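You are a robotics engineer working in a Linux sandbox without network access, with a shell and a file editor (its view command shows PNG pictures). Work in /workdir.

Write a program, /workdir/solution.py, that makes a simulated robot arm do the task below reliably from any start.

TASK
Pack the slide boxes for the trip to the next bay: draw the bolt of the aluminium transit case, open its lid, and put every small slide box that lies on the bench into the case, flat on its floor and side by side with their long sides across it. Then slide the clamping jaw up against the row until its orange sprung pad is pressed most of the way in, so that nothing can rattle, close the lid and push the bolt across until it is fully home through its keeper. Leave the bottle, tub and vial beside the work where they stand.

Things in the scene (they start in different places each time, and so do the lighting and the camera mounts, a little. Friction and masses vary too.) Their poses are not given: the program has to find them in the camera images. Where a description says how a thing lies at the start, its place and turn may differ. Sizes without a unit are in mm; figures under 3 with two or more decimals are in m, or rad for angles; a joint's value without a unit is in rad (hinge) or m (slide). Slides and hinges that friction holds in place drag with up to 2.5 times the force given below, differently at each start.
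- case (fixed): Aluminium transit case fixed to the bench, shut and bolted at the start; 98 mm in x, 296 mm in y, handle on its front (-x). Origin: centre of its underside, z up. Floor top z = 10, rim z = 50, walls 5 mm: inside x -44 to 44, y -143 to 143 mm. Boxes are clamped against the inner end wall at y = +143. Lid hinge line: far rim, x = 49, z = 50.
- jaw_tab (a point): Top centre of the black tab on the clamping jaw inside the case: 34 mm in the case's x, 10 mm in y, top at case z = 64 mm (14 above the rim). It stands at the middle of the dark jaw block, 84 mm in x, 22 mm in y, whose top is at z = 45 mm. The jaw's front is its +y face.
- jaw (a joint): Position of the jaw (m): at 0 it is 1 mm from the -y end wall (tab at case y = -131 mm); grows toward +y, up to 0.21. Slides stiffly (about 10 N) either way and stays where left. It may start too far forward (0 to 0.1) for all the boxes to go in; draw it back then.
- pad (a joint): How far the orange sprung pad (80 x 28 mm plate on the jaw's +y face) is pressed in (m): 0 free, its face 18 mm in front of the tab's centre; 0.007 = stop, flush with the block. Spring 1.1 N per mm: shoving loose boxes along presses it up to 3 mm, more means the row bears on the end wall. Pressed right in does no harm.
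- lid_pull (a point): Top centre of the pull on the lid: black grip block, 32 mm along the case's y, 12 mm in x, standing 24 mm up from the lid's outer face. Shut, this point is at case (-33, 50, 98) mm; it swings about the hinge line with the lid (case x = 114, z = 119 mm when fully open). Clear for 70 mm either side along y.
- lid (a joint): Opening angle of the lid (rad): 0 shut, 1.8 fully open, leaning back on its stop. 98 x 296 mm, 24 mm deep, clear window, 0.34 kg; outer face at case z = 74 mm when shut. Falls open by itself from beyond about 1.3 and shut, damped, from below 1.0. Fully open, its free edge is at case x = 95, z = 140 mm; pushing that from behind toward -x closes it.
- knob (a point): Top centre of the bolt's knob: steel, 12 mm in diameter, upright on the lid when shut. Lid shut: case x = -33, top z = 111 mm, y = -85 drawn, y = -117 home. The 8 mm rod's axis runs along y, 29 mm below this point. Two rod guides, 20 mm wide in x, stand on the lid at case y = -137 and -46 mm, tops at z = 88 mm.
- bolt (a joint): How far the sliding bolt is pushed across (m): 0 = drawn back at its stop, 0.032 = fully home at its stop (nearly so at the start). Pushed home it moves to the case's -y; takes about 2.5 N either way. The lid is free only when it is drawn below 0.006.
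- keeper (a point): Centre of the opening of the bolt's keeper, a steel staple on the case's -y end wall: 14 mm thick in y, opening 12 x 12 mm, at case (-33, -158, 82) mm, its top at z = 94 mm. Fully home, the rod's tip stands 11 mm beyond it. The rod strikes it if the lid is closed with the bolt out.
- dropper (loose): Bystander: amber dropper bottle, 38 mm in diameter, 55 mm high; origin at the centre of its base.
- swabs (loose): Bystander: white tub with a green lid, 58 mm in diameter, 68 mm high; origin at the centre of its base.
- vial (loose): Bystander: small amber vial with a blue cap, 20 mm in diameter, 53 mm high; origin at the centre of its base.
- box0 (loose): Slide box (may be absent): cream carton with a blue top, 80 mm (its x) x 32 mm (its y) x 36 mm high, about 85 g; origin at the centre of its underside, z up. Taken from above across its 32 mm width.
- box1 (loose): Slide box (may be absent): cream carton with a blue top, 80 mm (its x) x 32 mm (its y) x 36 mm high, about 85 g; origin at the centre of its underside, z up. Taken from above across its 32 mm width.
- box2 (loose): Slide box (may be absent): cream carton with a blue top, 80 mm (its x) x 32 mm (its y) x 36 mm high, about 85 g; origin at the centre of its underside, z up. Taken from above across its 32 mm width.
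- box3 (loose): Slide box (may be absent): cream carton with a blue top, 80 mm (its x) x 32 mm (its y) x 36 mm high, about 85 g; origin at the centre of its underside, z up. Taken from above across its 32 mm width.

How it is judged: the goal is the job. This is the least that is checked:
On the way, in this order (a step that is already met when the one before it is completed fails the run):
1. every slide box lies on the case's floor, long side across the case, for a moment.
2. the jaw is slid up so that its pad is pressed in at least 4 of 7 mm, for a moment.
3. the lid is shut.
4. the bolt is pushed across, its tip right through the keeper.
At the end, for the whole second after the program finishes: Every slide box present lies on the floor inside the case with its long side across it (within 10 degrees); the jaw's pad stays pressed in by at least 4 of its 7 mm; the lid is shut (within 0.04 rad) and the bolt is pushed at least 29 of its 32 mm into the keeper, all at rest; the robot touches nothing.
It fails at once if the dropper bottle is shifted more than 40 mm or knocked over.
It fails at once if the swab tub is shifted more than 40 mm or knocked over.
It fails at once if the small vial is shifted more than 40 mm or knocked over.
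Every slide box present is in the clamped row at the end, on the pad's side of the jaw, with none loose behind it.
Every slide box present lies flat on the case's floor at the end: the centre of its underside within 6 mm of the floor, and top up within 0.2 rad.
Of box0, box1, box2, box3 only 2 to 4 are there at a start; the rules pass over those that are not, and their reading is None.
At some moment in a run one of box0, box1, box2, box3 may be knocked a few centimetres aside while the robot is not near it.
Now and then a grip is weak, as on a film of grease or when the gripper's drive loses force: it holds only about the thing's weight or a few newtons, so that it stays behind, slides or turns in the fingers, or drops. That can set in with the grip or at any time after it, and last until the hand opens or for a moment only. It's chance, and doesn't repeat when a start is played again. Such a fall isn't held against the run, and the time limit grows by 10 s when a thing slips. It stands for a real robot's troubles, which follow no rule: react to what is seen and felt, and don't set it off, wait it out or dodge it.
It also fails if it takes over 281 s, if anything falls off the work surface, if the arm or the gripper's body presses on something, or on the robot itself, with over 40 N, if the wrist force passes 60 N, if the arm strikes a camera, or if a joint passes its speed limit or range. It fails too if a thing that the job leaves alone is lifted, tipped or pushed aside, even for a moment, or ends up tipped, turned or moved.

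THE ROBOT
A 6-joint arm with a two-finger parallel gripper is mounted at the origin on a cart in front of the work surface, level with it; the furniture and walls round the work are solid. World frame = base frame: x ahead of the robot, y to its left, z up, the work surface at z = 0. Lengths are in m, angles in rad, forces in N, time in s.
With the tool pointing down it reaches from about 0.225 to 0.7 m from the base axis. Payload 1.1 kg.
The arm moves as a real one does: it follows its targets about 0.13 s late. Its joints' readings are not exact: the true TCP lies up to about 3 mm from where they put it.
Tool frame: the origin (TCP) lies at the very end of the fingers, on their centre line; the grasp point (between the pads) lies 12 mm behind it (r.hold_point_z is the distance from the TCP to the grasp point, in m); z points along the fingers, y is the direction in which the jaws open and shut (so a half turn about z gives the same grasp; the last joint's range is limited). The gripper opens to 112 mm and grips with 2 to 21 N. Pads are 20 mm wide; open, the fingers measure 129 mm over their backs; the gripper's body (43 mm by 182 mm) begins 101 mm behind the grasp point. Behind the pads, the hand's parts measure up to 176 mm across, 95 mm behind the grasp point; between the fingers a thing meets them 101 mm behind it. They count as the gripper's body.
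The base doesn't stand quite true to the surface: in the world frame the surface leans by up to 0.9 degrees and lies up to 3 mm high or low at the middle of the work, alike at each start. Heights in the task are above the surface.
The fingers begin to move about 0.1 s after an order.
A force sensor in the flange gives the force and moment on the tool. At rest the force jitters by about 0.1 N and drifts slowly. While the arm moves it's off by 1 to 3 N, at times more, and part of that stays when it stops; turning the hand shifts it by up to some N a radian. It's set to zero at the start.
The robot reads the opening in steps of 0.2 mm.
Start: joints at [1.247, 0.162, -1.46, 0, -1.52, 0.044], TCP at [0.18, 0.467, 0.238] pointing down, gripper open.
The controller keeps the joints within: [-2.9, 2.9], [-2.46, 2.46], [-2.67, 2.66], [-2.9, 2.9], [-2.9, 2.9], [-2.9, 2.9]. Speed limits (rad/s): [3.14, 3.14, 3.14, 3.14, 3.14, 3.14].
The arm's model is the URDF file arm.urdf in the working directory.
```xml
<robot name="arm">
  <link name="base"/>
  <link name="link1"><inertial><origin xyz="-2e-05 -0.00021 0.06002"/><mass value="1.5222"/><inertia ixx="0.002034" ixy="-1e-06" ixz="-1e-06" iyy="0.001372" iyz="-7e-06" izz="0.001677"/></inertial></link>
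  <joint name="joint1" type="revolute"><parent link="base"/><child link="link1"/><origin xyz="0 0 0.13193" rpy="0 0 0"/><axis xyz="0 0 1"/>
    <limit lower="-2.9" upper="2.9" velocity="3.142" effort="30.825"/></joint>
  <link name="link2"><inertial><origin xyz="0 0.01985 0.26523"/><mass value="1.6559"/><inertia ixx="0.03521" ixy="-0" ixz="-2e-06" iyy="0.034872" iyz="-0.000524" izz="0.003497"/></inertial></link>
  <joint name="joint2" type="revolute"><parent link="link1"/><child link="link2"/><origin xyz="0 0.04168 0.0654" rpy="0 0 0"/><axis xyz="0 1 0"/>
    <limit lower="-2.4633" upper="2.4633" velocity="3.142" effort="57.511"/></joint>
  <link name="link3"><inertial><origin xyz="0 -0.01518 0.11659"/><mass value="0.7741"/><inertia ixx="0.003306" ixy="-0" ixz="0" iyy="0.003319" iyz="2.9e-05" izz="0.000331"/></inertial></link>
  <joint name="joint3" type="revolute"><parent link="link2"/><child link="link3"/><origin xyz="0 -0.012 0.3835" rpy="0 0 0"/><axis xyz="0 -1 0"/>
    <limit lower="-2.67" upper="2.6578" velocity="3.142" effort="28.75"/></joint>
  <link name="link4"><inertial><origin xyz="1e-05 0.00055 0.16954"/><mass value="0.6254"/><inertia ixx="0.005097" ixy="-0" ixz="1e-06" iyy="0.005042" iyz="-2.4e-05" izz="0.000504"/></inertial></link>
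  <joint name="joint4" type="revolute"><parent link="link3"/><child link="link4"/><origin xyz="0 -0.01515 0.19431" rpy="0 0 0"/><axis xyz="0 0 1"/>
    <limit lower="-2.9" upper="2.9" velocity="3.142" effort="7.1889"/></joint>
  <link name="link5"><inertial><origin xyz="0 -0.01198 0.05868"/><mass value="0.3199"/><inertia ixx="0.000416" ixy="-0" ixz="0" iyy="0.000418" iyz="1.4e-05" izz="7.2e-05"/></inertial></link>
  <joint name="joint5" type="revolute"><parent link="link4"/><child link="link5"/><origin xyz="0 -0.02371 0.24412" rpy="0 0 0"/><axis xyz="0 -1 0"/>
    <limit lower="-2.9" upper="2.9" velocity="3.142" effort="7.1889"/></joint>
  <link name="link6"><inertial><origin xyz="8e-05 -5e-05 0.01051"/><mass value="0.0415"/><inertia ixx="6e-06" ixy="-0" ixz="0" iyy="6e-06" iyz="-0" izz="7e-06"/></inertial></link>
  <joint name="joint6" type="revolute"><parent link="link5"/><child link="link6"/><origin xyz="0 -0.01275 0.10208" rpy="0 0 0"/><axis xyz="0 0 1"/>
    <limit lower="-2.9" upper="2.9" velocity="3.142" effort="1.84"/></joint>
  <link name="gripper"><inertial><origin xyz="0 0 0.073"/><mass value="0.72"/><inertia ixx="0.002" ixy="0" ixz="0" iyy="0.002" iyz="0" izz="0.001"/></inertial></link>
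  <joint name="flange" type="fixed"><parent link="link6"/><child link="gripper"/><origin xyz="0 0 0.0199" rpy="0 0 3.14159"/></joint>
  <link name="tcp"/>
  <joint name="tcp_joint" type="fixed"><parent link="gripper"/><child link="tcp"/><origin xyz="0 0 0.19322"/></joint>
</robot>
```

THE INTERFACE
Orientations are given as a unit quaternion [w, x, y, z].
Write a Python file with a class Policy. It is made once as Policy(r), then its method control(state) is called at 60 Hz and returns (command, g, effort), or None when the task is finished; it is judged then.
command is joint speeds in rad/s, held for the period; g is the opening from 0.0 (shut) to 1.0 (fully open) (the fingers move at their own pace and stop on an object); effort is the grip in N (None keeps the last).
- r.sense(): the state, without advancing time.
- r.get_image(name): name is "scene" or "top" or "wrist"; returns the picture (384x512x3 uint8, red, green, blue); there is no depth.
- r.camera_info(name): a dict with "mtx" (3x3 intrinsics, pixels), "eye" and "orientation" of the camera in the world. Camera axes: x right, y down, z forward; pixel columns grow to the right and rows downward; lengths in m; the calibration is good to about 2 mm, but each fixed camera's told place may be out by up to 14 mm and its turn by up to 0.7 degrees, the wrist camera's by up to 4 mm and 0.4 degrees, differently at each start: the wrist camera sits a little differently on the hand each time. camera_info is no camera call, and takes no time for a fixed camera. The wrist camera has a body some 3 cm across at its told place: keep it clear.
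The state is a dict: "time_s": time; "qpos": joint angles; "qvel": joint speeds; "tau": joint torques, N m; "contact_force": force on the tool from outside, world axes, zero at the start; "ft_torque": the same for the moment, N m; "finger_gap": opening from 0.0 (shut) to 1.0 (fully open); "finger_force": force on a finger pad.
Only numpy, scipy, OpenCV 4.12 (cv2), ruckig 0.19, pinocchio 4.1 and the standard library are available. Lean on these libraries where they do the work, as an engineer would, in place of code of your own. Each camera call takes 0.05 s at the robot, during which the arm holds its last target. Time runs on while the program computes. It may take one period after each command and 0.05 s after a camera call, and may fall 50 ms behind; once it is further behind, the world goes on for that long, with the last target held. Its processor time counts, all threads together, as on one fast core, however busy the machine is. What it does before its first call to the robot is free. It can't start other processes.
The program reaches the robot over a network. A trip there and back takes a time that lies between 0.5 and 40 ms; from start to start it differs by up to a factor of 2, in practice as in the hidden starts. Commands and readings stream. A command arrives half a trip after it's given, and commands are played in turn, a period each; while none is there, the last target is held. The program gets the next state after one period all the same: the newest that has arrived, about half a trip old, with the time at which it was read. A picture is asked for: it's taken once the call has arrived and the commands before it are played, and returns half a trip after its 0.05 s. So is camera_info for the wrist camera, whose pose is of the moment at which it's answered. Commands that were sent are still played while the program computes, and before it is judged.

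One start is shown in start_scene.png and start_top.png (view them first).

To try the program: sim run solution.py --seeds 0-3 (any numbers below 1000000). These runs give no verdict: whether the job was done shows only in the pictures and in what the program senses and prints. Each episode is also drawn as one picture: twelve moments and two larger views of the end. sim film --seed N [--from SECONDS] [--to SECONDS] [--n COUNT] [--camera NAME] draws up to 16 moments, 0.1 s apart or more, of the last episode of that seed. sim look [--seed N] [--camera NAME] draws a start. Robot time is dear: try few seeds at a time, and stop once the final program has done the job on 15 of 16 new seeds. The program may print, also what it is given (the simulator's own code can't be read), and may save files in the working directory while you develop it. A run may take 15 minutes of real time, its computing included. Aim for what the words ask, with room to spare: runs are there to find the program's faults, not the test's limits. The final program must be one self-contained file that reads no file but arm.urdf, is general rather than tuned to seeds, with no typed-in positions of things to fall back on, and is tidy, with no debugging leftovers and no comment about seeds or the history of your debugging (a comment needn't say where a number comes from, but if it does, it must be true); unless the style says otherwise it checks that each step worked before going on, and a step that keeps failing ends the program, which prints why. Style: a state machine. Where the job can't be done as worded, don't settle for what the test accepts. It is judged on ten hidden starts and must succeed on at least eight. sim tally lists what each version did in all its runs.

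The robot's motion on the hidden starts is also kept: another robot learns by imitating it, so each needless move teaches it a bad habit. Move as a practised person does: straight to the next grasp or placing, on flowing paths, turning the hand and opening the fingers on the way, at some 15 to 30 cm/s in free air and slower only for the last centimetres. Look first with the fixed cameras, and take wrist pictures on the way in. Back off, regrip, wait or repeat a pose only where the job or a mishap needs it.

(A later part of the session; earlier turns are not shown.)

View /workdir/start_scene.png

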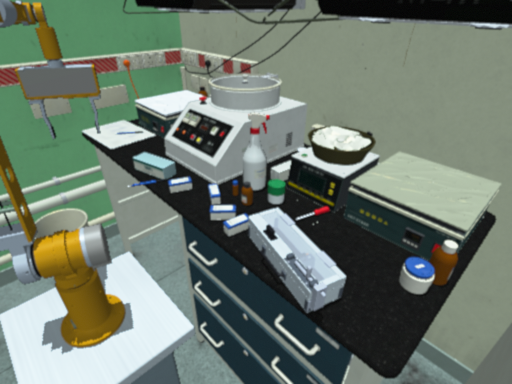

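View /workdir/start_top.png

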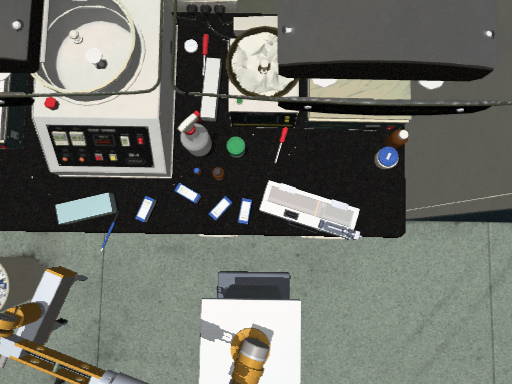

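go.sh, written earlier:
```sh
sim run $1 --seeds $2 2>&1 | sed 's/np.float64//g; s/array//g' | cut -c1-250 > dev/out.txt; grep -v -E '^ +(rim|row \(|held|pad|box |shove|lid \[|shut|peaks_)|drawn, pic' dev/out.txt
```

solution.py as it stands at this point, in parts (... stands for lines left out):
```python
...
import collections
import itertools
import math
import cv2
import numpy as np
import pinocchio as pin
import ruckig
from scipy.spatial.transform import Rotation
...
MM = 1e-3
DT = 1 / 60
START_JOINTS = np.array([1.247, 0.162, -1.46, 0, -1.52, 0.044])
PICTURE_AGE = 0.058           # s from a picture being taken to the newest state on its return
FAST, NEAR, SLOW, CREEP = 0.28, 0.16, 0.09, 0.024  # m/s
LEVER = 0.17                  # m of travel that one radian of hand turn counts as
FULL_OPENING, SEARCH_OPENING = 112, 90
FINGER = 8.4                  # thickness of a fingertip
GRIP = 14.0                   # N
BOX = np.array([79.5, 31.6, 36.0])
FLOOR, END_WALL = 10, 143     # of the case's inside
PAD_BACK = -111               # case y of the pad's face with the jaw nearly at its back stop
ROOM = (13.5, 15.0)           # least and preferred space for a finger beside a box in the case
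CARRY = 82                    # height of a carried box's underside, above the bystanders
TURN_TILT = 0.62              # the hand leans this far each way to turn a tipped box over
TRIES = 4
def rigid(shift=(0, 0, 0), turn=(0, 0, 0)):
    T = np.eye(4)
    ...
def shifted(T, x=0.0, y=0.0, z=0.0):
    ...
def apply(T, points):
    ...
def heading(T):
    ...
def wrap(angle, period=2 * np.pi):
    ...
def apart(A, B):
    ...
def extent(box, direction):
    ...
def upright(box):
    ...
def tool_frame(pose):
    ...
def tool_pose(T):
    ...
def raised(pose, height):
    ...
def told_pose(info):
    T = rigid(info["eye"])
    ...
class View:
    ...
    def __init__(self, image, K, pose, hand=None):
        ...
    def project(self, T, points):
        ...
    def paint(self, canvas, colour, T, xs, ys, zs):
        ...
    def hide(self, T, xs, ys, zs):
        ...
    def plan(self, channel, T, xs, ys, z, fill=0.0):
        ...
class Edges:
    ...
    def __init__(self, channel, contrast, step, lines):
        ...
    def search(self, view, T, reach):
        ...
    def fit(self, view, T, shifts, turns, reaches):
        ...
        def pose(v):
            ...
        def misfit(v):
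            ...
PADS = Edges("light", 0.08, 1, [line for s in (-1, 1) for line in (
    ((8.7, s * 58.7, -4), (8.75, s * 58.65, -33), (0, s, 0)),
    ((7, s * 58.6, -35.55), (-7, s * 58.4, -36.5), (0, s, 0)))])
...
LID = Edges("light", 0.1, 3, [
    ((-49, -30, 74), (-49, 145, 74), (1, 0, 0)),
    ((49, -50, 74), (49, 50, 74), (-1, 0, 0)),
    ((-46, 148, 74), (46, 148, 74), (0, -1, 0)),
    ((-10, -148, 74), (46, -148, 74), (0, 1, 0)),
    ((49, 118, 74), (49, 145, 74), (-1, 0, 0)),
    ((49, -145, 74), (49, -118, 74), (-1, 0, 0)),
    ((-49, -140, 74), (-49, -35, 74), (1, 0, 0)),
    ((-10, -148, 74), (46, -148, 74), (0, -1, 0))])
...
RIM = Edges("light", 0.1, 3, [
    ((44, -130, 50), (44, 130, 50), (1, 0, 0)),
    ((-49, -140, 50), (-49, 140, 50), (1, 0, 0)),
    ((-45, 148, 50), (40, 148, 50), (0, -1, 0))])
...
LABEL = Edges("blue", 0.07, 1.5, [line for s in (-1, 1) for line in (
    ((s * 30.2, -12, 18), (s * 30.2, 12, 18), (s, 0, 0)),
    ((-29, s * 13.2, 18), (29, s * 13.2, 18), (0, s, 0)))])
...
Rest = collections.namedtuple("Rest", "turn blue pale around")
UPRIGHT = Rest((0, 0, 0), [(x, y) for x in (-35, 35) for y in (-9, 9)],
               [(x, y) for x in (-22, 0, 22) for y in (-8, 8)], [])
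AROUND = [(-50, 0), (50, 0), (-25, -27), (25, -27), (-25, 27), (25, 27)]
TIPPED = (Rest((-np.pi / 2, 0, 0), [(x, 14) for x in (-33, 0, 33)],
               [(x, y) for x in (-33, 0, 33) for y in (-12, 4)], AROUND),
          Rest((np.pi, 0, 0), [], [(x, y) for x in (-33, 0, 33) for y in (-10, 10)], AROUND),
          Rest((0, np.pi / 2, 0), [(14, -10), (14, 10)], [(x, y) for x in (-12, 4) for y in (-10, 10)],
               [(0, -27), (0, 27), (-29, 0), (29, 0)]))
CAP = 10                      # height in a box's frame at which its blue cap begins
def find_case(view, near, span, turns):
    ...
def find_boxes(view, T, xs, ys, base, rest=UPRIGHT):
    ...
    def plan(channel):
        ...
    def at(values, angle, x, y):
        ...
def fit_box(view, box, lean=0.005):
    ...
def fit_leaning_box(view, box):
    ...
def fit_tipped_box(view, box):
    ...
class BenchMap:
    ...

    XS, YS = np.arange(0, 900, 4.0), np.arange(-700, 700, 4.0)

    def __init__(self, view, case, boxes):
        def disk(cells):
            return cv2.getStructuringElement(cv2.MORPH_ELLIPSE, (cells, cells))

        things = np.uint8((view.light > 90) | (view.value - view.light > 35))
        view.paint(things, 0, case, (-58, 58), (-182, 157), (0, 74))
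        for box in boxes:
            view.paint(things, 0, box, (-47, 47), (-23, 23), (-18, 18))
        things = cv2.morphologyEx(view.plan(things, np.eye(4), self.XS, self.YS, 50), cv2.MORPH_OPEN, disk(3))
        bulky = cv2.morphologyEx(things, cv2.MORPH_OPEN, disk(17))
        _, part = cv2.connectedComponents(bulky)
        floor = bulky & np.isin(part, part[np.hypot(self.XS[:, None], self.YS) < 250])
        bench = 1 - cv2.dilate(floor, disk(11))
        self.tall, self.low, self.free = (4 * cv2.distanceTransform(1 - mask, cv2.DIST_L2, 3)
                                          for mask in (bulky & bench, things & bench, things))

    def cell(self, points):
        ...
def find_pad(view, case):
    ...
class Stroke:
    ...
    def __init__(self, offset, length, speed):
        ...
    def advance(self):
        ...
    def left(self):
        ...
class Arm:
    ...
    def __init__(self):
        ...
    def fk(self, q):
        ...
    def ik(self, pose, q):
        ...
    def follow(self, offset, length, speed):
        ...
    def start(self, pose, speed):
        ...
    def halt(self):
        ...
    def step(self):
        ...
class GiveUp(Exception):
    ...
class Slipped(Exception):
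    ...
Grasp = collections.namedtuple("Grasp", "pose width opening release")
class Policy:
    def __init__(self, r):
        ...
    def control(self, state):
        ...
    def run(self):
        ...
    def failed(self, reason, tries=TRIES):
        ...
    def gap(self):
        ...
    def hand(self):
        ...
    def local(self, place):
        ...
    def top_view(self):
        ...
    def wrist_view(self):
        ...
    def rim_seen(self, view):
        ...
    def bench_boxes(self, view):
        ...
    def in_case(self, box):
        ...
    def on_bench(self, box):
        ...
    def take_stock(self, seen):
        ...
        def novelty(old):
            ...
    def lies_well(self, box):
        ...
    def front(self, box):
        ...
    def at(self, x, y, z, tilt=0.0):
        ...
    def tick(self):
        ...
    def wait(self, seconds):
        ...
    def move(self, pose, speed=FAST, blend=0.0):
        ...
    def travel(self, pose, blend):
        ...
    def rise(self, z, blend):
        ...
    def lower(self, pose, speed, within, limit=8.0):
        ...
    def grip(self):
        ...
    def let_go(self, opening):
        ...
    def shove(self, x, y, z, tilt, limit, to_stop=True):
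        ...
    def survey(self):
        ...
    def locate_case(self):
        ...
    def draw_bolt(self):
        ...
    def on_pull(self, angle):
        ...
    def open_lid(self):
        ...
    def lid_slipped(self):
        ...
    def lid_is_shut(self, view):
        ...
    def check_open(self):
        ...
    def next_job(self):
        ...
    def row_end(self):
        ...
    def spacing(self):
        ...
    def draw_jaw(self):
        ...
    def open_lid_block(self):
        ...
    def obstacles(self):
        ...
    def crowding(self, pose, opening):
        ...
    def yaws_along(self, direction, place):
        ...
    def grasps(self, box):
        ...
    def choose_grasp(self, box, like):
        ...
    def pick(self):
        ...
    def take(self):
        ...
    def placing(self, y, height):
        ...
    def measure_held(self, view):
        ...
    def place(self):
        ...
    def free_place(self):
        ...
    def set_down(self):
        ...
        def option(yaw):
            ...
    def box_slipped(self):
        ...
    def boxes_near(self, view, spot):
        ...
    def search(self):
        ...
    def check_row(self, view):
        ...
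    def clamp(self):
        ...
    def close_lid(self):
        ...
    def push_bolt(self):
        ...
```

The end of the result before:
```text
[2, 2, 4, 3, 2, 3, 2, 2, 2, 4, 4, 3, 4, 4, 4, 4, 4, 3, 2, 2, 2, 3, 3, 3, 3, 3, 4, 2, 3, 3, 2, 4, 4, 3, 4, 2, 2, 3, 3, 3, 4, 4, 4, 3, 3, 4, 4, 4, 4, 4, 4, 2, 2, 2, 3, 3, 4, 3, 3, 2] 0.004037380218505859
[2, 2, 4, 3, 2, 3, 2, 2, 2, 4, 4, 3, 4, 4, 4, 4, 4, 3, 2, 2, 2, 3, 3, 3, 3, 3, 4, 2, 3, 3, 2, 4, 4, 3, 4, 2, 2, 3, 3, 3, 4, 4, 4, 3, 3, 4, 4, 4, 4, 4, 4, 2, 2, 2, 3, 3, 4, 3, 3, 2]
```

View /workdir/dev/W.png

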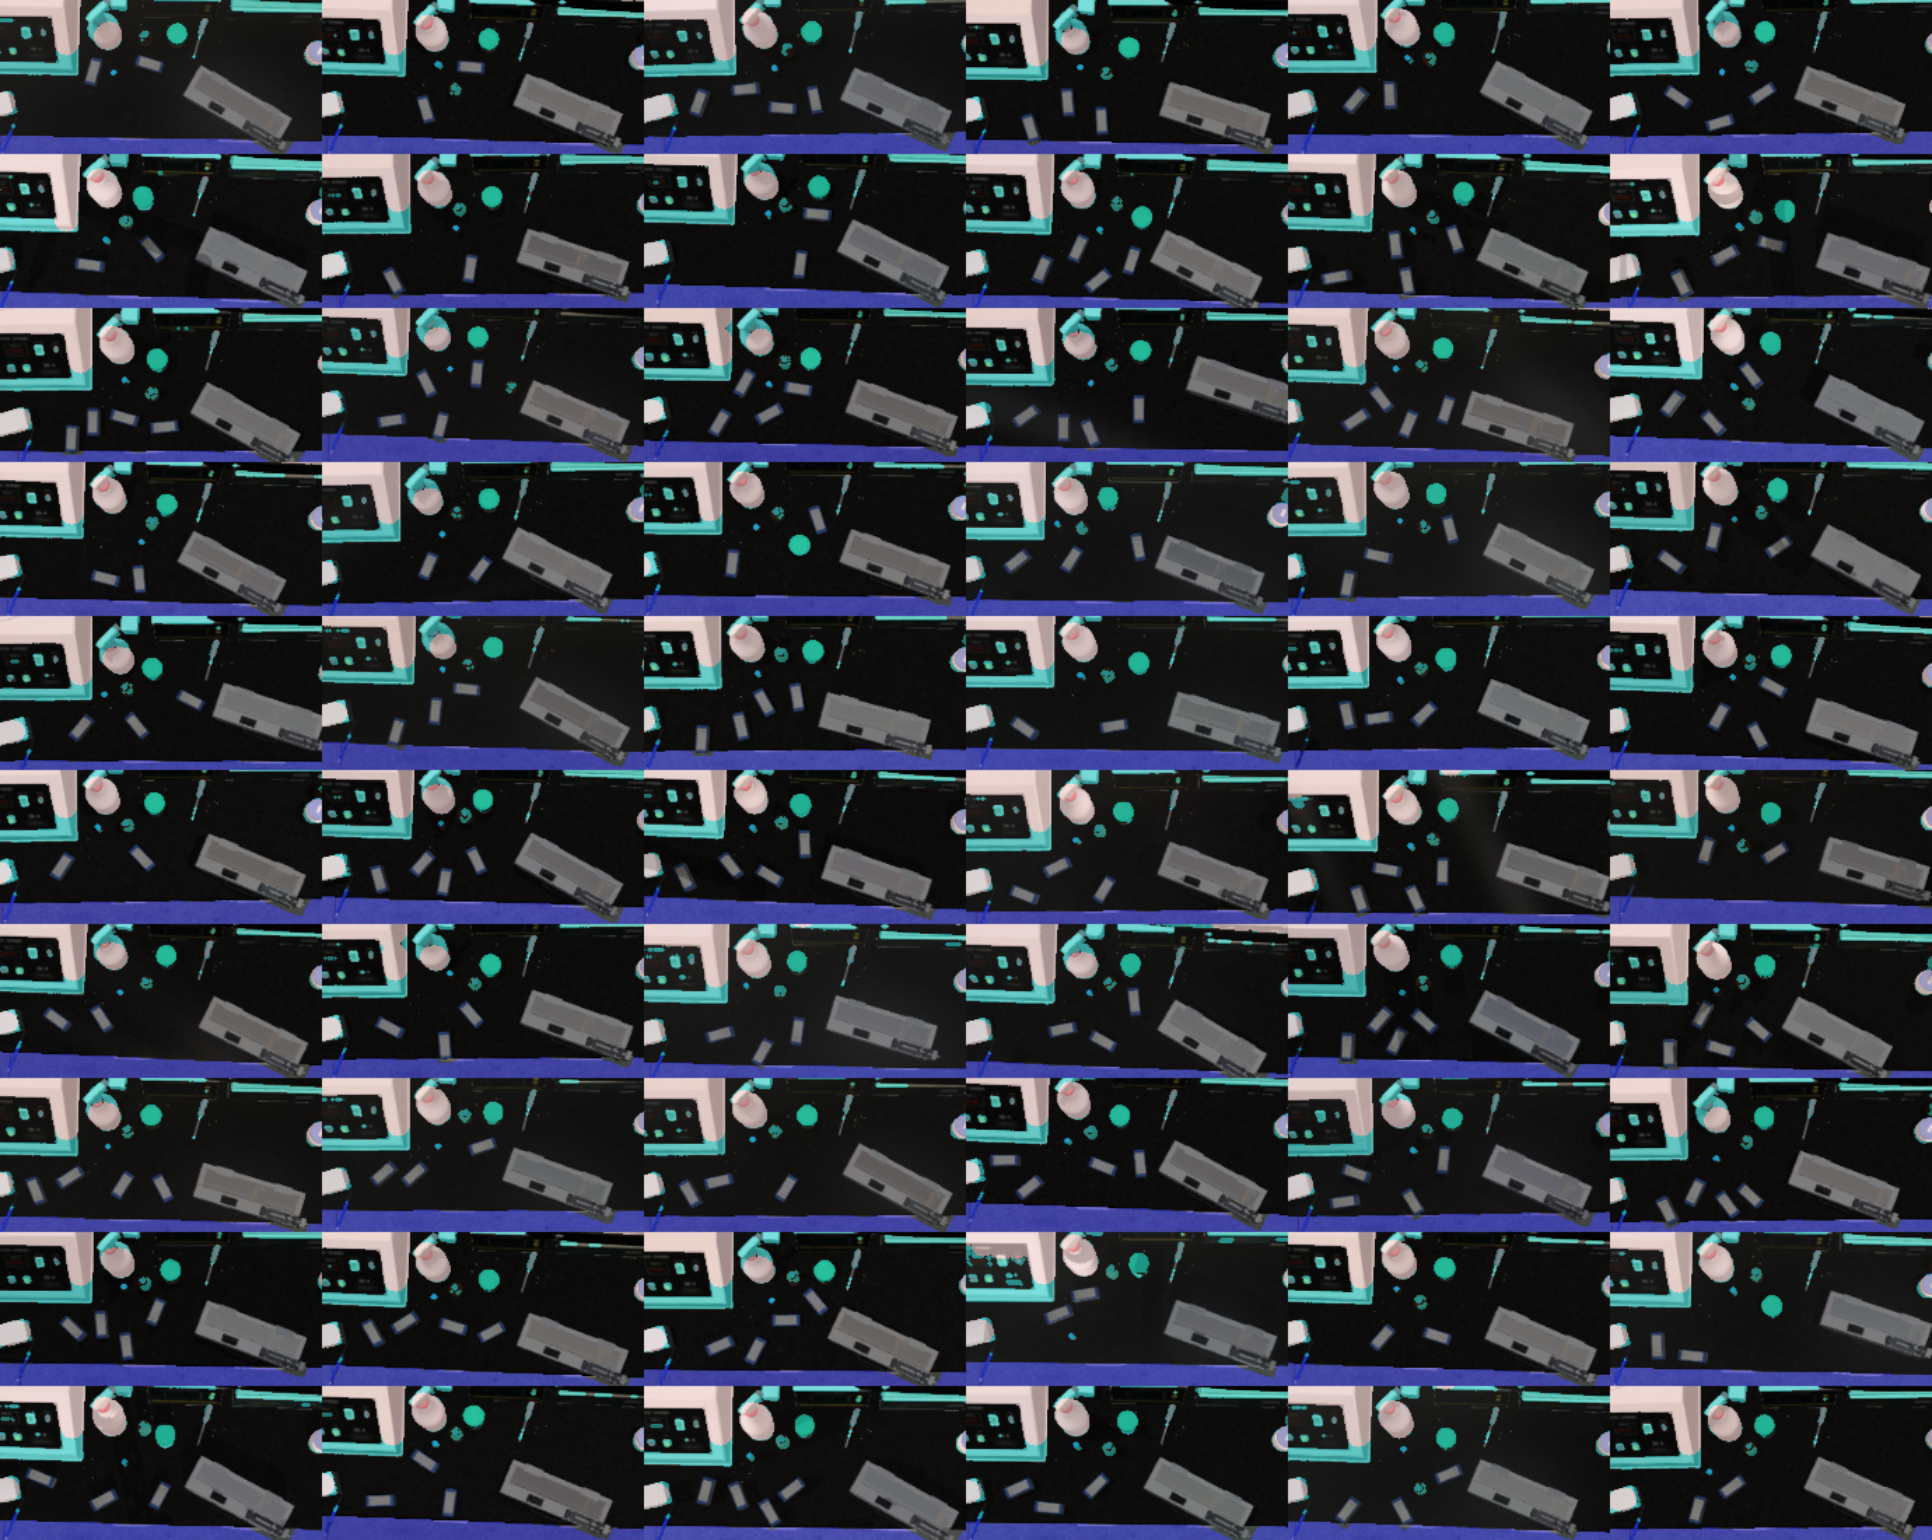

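```bash
cd /workdir; cat > dev/edit5.py <<'E'
exec(open('dev/ed.py').read())
rep('''        things = cv2.morphologyEx(view.plan(things, np.eye(4), self.XS, self.YS, 50), cv2.MORPH_OPEN, disk(3))
''','''        things = view.plan(cv2.morphologyEx(things, cv2.MORPH_CLOSE, disk(3)), np.eye(4), self.XS, self.YS, 50)
        things = cv2.morphologyEx(things, cv2.MORPH_OPEN, disk(3))
''')
rep('view.value - view.light > 35','view.value - view.light > 28')
save()
E
python3 dev/edit5.py; sh dev/go.sh dev/drop.py 132,2
```

```text
seed 132: ran (103.37 s, 1.18 s of it while the program computed)
  peaks (forces smoothed over 0.04 s; joint_speed as a share of its limit): {'wrist_N': 16.77, 'joint_speed': 0.78}
  printed:
       0.0 s  survey
       0.0 s  locate_case
       3.1 s  draw_bolt
       5.7 s  open_lid
       8.9 s  check_open
       9.2 s  pick
       grasp 1.22 [ 0.527  0.027  0.009  0.131 -0.4  ] ((31.6), (44.6), None) 0.0
       grasp 0.04 [ 0.527  0.028  0.01   0.096 -0.4  ] ((31.6), (44.6), None) 0.0
      10.8 s  take
      11.9 s  place
    INJECT drop [  1. 185.  93.]
              a box has turned in the fingers
      13.0 s  box_slipped
              a box slipped from the fingers
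      13.1 s  search
       tipped 9 [(0.55), (0.57), (0.71), (0.88)]
       stock [] [(([-173.,  521.,   19.]), ([0., 0., 1.]), 0.52), (([-98., 405.,  19.]), ([0., 0., 1.]), 0.65), (([-86., 290.,  19.]), ([0., 0., 1.]), 1.05), (([-5., 80., 20.]), ([-0.  ,  0.02, -1.  ]), -0.31)]
      13.9 s  pick
       grasp 6.02 [ 0.449 -0.102  0.013 -0.308  0.   ] ((31.6), (44.6), 0) 0.0
      14.7 s  take
      15.9 s  set_down
              a box has to be set down and taken anew
       set [ 0.513  0.04  -0.003] [ 0.51  0.04  0.01 -0.31  0.  ] 0.0023156169512985048 0.0
      18.5 s  search
       tipped 3 [(0.38), (0.5), (0.91)]
       stock [] [(([-173.,  521.,   19.]), ([0., 0., 1.]), 0.52), (([-98., 405.,  19.]), ([0., 0., 1.]), 0.65), (([-86., 290.,  19.]), ([0., 0., 1.]), 1.05), (([ 17., 233.,  11.]), ([ 0.  ,  0.04, -1.  ]), -0.3)]
      19.6 s  pick
       grasp 1.33 [0.431 0.123 0.008 1.047 0.   ] ((31.6), (44.6), None) 0.0
       grasp 0.04 [4.290e-01 1.240e-01 6.000e-03 1.083e+00 1.000e-03] ((31.6), (44.6), None) 0.0
      21.2 s  take
      22.3 s  place
      25.0 s  pick
       grasp 0.94 [0.452 0.237 0.008 0.654 0.   ] ((31.6), (44.6), None) 0.0
       grasp 0.05 [ 0.454  0.238  0.006  0.703 -0.001] ((31.6), (44.6), None) 0.0
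      26.7 s  take
      27.9 s  place
    INJECT drop [-19. 131.  94.]
              a box has turned in the fingers
      29.7 s  box_slipped
              a box slipped from the fingers
      29.9 s  search
       tipped 15 [(0.61), (0.65), (0.67), (0.86)]
       stock [([ -1., 112.,  28.])] [(([-173.,  521.,   19.]), ([0., 0., 1.]), 0.52), (([ 16., 233.,  11.]), ([ 0.  ,  0.04, -1.  ]), -0.3), (([-3., 32., 19.]), ([ 0.  , -1.  ,  0.01]), 2.86)]
      30.5 s  pick
       grasp 6.01 [ 0.438 -0.148  0.012 -0.28   0.   ] ((36.0), (49.0), 0) 0.0
      31.4 s  take
      32.5 s  set_down
              a box has to be set down and taken anew
       set [ 0.443  0.15  -0.003] [ 0.44  0.15  0.01 -0.44  0.  ] 0.16063089576013567 0.0
      35.5 s  search
       tipped 4 [(0.51), (0.6), (0.63), (0.88)]
       stock [([ -1., 112.,  28.])] [(([-173.,  521.,   19.]), ([0., 0., 1.]), 0.52), (([ 16., 233.,  11.]), ([ 0.  ,  0.04, -1.  ]), -0.3), (([-81., 319.,  12.]), ([-0.01, -1.  ,  0.  ]), 2.7)]
      36.6 s  pick
       grasp 1.43 [ 0.414  0.37   0.008  0.524 -0.2  ] ((31.6), (44.6), None) 0.4
       grasp 0.43 [ 0.418  0.372  0.006  0.494 -0.401] ((31.6), (44.6), None) 0.0
      38.5 s  take
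      39.6 s  place
      43.1 s  pick
       grasp 6.02 [ 0.514  0.039  0.004 -0.305  0.   ] ((31.6), (44.6), 0) 0.0
      44.3 s  take
      45.5 s  set_down
              a box has to be set down and taken anew
       set [ 0.443  0.28  -0.003] [ 0.44  0.28  0.01 -0.2   0.  ] 0.10195897227566941 0.0
      48.3 s  search
       tipped 2 [(0.42), (0.92)]
       stock [([ -0., 112.,  28.]), ([ 0., 66., 28.])] [(([-80., 319.,  12.]), ([-0.01, -1.  ,  0.  ]), 2.7), (([-118.,  444.,    9.]), ([ 0.  ,  0.04, -1.  ]), -0.2)]
      49.4 s  pick
       grasp 2.66 [ 0.446  0.152  0.005  1.133 -0.62 ] ((79.5), (92.5), 0.62) 0.0
      51.0 s  take
      52.1 s  set_down
              a box has to be set down and taken anew
       set [ 0.443  0.15  -0.003] [0.44 0.15 0.02 1.09 0.62] 0.040186058090734944 0.0
      54.8 s  search
      56.1 s  pick
       grasp 0.18 [ 0.445  0.156  0.007 -0.465  0.   ] ((31.6), (44.6), None) 0.0
       grasp 0.0 [ 0.445  0.157  0.005 -0.466 -0.   ] ((31.6), (44.6), None) 0.0
      57.8 s  take
      58.9 s  place
    INJECT drop [-70. 287.  93.]
      59.8 s  box_slipped
              a box slipped from the fingers
      59.8 s  search
       tipped 7 [(0.47), (0.52), (0.55), (0.91)]
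       stock [([  0., 112.,  27.]), ([ 2., 65., 28.])] [(([-118.,  444.,    9.]), ([ 0.  ,  0.04, -1.  ]), -0.2), (([-34., 238.,   8.]), ([-0.  , -1.  ,  0.01]), -0.36)]
      60.5 s  pick
       grasp 2.74 [0.465 0.056 0.002 1.213 0.62 ] ((79.5), (92.5), -0.62) 0.0
      62.2 s  take
      63.4 s  set_down
              a box has to be set down and taken anew
       set [ 0.463  0.08  -0.003] [ 0.46  0.08  0.02  1.32 -0.62] 0.48942177738126846 0.0
      66.0 s  search
      67.3 s  pick
       grasp 0.02 [ 0.463  0.071  0.01  -0.271  0.001] ((31.6), (44.6), None) 0.0
       grasp 0.0 [ 0.464  0.072  0.009 -0.271 -0.001] ((31.6), (44.6), None) 0.0
      69.0 s  take
      70.1 s  place
      72.8 s  pick
       grasp 2.73 [ 0.444  0.282  0.002 -1.773  0.62 ] ((79.5), (92.5), -0.62) 0.0
      74.8 s  take
      76.0 s  set_down
              a box has to be set down and taken anew
       set [ 0.443  0.24  -0.004] [ 0.44  0.24  0.01 -1.04 -0.62] 0.8412533051524179 0.0
      78.8 s  search
       tipped 5 [(0.51), (0.53), (0.55), (0.93)]
       stock [([  0., 112.,  28.]), ([ 2., 65., 29.]), ([ 0., 19., 28.])] [(([-111.,  413.,    9.]), ([-0.  , -1.  ,  0.01]), -2.64)]
      80.1 s  pick
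       grasp 2.03 [ 4.400e-01  2.510e-01  1.000e-03 -1.073e+00  6.200e-01] ((79.5), (92.5), -0.62) 0.0
      81.2 s  take
      82.3 s  set_down
              a box has to be set down and taken anew
       set [ 0.443  0.24  -0.004] [ 0.44  0.24  0.02 -1.04 -0.62] 0.07056730502436322 0.0
      85.1 s  search
      86.4 s  pick
       grasp 0.82 [ 0.44   0.248  0.004  0.53  -0.   ] ((31.6), (44.6), None) 0.0
       grasp 0.0 [ 0.44   0.247  0.006  0.531 -0.002] ((31.6), (44.6), None) 0.0
      88.0 s  take
      89.2 s  place
    INJECT drop [-35. 106.  93.]
      91.0 s  box_slipped
              a box slipped from the fingers
      91.0 s  search
      91.7 s  draw_jaw
      94.5 s  pick
       grasp 0.06 [ 0.435 -0.146  0.057 -0.226  0.002] ((31.6), (44.6), None) 0.0
      95.5 s  take
      96.5 s  place
      98.7 s  pick
       grasp 1.81 [ 0.464 -0.124  0.018 -0.199 -0.081] ((31.6), (37.6), None) 0.9
      99.5 s  take
     100.6 s  place
              a box has turned in the fingers
     101.9 s  set_down
    Giving up: a box has to be set down and taken anew (8 times).
    tag 37066
seed 2: stopped at 92.26 s: the force at the wrist passed 60 N (92.26 s, 1.48 s of it while the program computed)
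  peaks (forces smoothed over 0.04 s; joint_speed as a share of its limit): {'wrist_N': 61.96, 'joint_speed': 0.79}
  printed:
       0.0 s  survey
       0.0 s  locate_case
       3.2 s  draw_bolt
       5.8 s  open_lid
       9.1 s  check_open
       9.3 s  pick
       grasp 1.41 [0.452 0.009 0.008 0.916 0.   ] ((31.6), (44.6), None) 0.0
       grasp 0.03 [ 0.451  0.011  0.01   0.943 -0.001] ((31.6), (44.6), None) 0.0
      10.8 s  take
      12.0 s  place
    INJECT drop [-70. 183.  92.]
      13.0 s  box_slipped
              a box slipped from the fingers
      13.0 s  search
       tipped 4 [(0.32), (0.34), (0.57), (0.77)]
       stock [] [(([-214.,  449.,   20.]), ([0., 0., 1.]), 1.7), (([-236.,  356.,   19.]), ([0., 0., 1.]), 1.44), (([-135.,  345.,   19.]), ([0., 0., 1.]), 2.75), (([-77., 220.,  12.]), ([-0.  ,  0.01, -1.  ]), 2.44)]
      13.6 s  pick
       grasp 0.1 [ 0.476  0.153  0.008 -0.393  0.   ] ((31.6), (44.6), None) 0.0
       grasp 0.08 [ 0.475  0.152  0.005 -0.309 -0.   ] ((31.6), (44.6), None) 0.0
      15.3 s  take
      16.4 s  place
      19.2 s  pick
       grasp 1.21 [ 0.392  0.21   0.008 -1.702  0.   ] ((31.6), (44.6), None) 0.0
       grasp 0.07 [ 0.393  0.209  0.008 -1.766 -0.002] ((31.6), (44.6), None) 0.0
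      21.1 s  take
      22.2 s  place
    INJECT drop [-56. 134.  93.]
              a box has turned in the fingers
      24.0 s  box_slipped
              a box slipped from the fingers
      24.1 s  search
       tipped 12 [(0.56), (0.62), (0.68), (0.74)]
       stock [([  0., 112.,  28.])] [(([-216.,  448.,   20.]), ([0., 0., 1.]), 1.7), (([-78., 219.,  12.]), ([-0.  ,  0.01, -1.  ]), 2.44), (([-2., 61., 28.]), ([-0.  , -1.  , -0.01]), 2.22)]
      24.8 s  pick
       grasp 6.43 [ 0.461 -0.16   0.021 -0.917  0.   ] ((36.0), (49.0), 0) 0.0
      25.8 s  take
              the fingers missed a box
      26.7 s  search
       tipped 13 [(0.66), (0.67), (0.73), (0.74)]
       stock [([  0., 112.,  27.])] [(([-216.,  448.,   20.]), ([0., 0., 1.]), 1.7), (([-78., 219.,  12.]), ([-0.  ,  0.01, -1.  ]), 2.44), (([21., 56., 49.]), ([-1.  ,  0.  ,  0.04]), -2.23)]
      27.9 s  pick
       grasp 6.18 [ 0.479 -0.175  0.042 -0.674  0.   ] ((36.0), (49.0), 0) 0.0
      28.8 s  take
      29.8 s  set_down
              a box has to be set down and taken anew
       set [ 0.442  0.14  -0.003] [ 0.44  0.14  0.03 -0.84  0.  ] 0.16954800579784046 0.0
      32.8 s  search
       tipped 7 [(0.57), (0.58), (0.66), (0.88)]
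       stock [([  0., 112.,  27.])] [(([-216.,  448.,   20.]), ([0., 0., 1.]), 1.7), (([-78., 219.,  12.]), ([-0.  ,  0.01, -1.  ]), 2.44), (([-186.,  324.,   11.]), ([-0., -1.,  0.]), 2.27)]
      33.8 s  pick
       grasp 0.95 [ 0.455  0.282  0.008 -1.44   0.   ] ((31.6), (44.6), None) 0.0
       grasp 0.08 [ 4.580e-01  2.840e-01  5.000e-03 -1.362e+00 -1.000e-03] ((31.6), (44.6), None) 0.0
      35.1 s  take
      36.3 s  place
      39.6 s  pick
       grasp 6.21 [ 0.469  0.015  0.004 -0.705  0.   ] ((31.6), (44.6), 0) 0.0
      40.8 s  take
      42.0 s  set_down
              a box has to be set down and taken anew
       set [ 0.482  0.05  -0.003] [ 0.48  0.05  0.01 -0.66  0.  ] 0.07670403304476936 0.0
      44.0 s  search
       tipped 3 [(0.56), (0.59), (0.88)]
       stock [([  1., 112.,  28.]), ([ 0., 65., 28.])] [(([-186.,  323.,   12.]), ([-0., -1.,  0.]), 2.27), (([-80., 256.,  13.]), ([-0.  , -0.02, -1.  ]), 2.48)]
      45.1 s  pick
       grasp 2.64 [ 0.485  0.05   0.005  0.912 -0.62 ] ((79.5), (92.5), 0.62) 0.0
      46.8 s  take
      48.0 s  set_down
              a box has to be set down and taken anew
       set [ 0.482  0.05  -0.003] [0.48 0.05 0.01 1.64 0.62] 0.7250726674990553 0.0
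      50.7 s  search
       tipped 6 [(0.63), (0.67), (0.67), (0.9)]
       stock [([  1., 112.,  28.]), ([ 0., 65., 28.])] [(([-186.,  323.,   12.]), ([-0., -1.,  0.]), 2.27), (([-83., 262.,  10.]), ([ 0.  , -1.  ,  0.01]), -3.1)]
      52.0 s  pick
       grasp 2.28 [ 0.484  0.058  0.003 -1.53   0.62 ] ((79.5), (92.5), -0.62) 0.0
      54.6 s  take
      55.8 s  set_down
              a box has to be set down and taken anew
       set [ 0.482  0.05  -0.003] [ 0.48  0.05  0.02 -1.43 -0.62] 0.13724542729756095 0.0
      58.4 s  search
      59.8 s  pick
       grasp 0.63 [ 0.484  0.059  0.011  0.138 -0.   ] ((31.6), (44.6), None) 0.0
       grasp 0.01 [ 0.484  0.059  0.01   0.133 -0.002] ((31.6), (44.6), None) 0.0
      61.4 s  take
      62.6 s  place
    INJECT drop [-89. 261.  33.]
      63.0 s  box_slipped
              a box slipped from the fingers
      63.0 s  search
      63.8 s  pick
       grasp 0.54 [0.496 0.056 0.006 0.047 0.   ] ((31.6), (44.6), None) 0.0
       grasp 0.01 [ 0.497  0.055  0.009  0.043 -0.   ] ((31.6), (44.6), None) 0.0
      64.8 s  take
      66.0 s  place
      68.7 s  pick
       grasp 2.43 [ 0.425  0.16   0.004  0.695 -0.62 ] ((79.5), (92.5), 0.62) 0.0
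      70.5 s  take
      71.7 s  set_down
              a box has to be set down and taken anew
       set [ 0.442  0.16  -0.003] [0.44 0.16 0.02 1.11 0.62] 0.4190856444944395 0.0
      74.4 s  search
      75.7 s  pick
       grasp 0.05 [ 0.445  0.167  0.01  -0.443  0.   ] ((31.6), (44.6), None) 0.0
       grasp 0.0 [ 0.446  0.168  0.008 -0.442 -0.002] ((31.6), (44.6), None) 0.0
      77.3 s  take
      78.5 s  place
    INJECT drop [-63. 107.  93.]
      80.2 s  box_slipped
              a box slipped from the fingers
      80.2 s  search
       tipped 11 [(0.49), (0.52), (0.54), (0.57)]
       stock [([  0., 112.,  28.]), ([ 2., 65., 30.]), ([-4., 22., 28.])] []
      82.1 s  draw_jaw
      85.3 s  pick
       grasp 0.11 [ 0.431 -0.154  0.057 -0.386  0.001] ((31.6), (44.6), None) 0.0
      86.4 s  take
      87.4 s  place
              a box met something on its way into the case
      89.7 s  place
      91.2 s  pick
       grasp 7.15 [ 0.506 -0.137 -0.045 -0.627 -0.3  ] ((36.0), (42.0), -0.3) 0.0
      92.2 s  take
2 run
```

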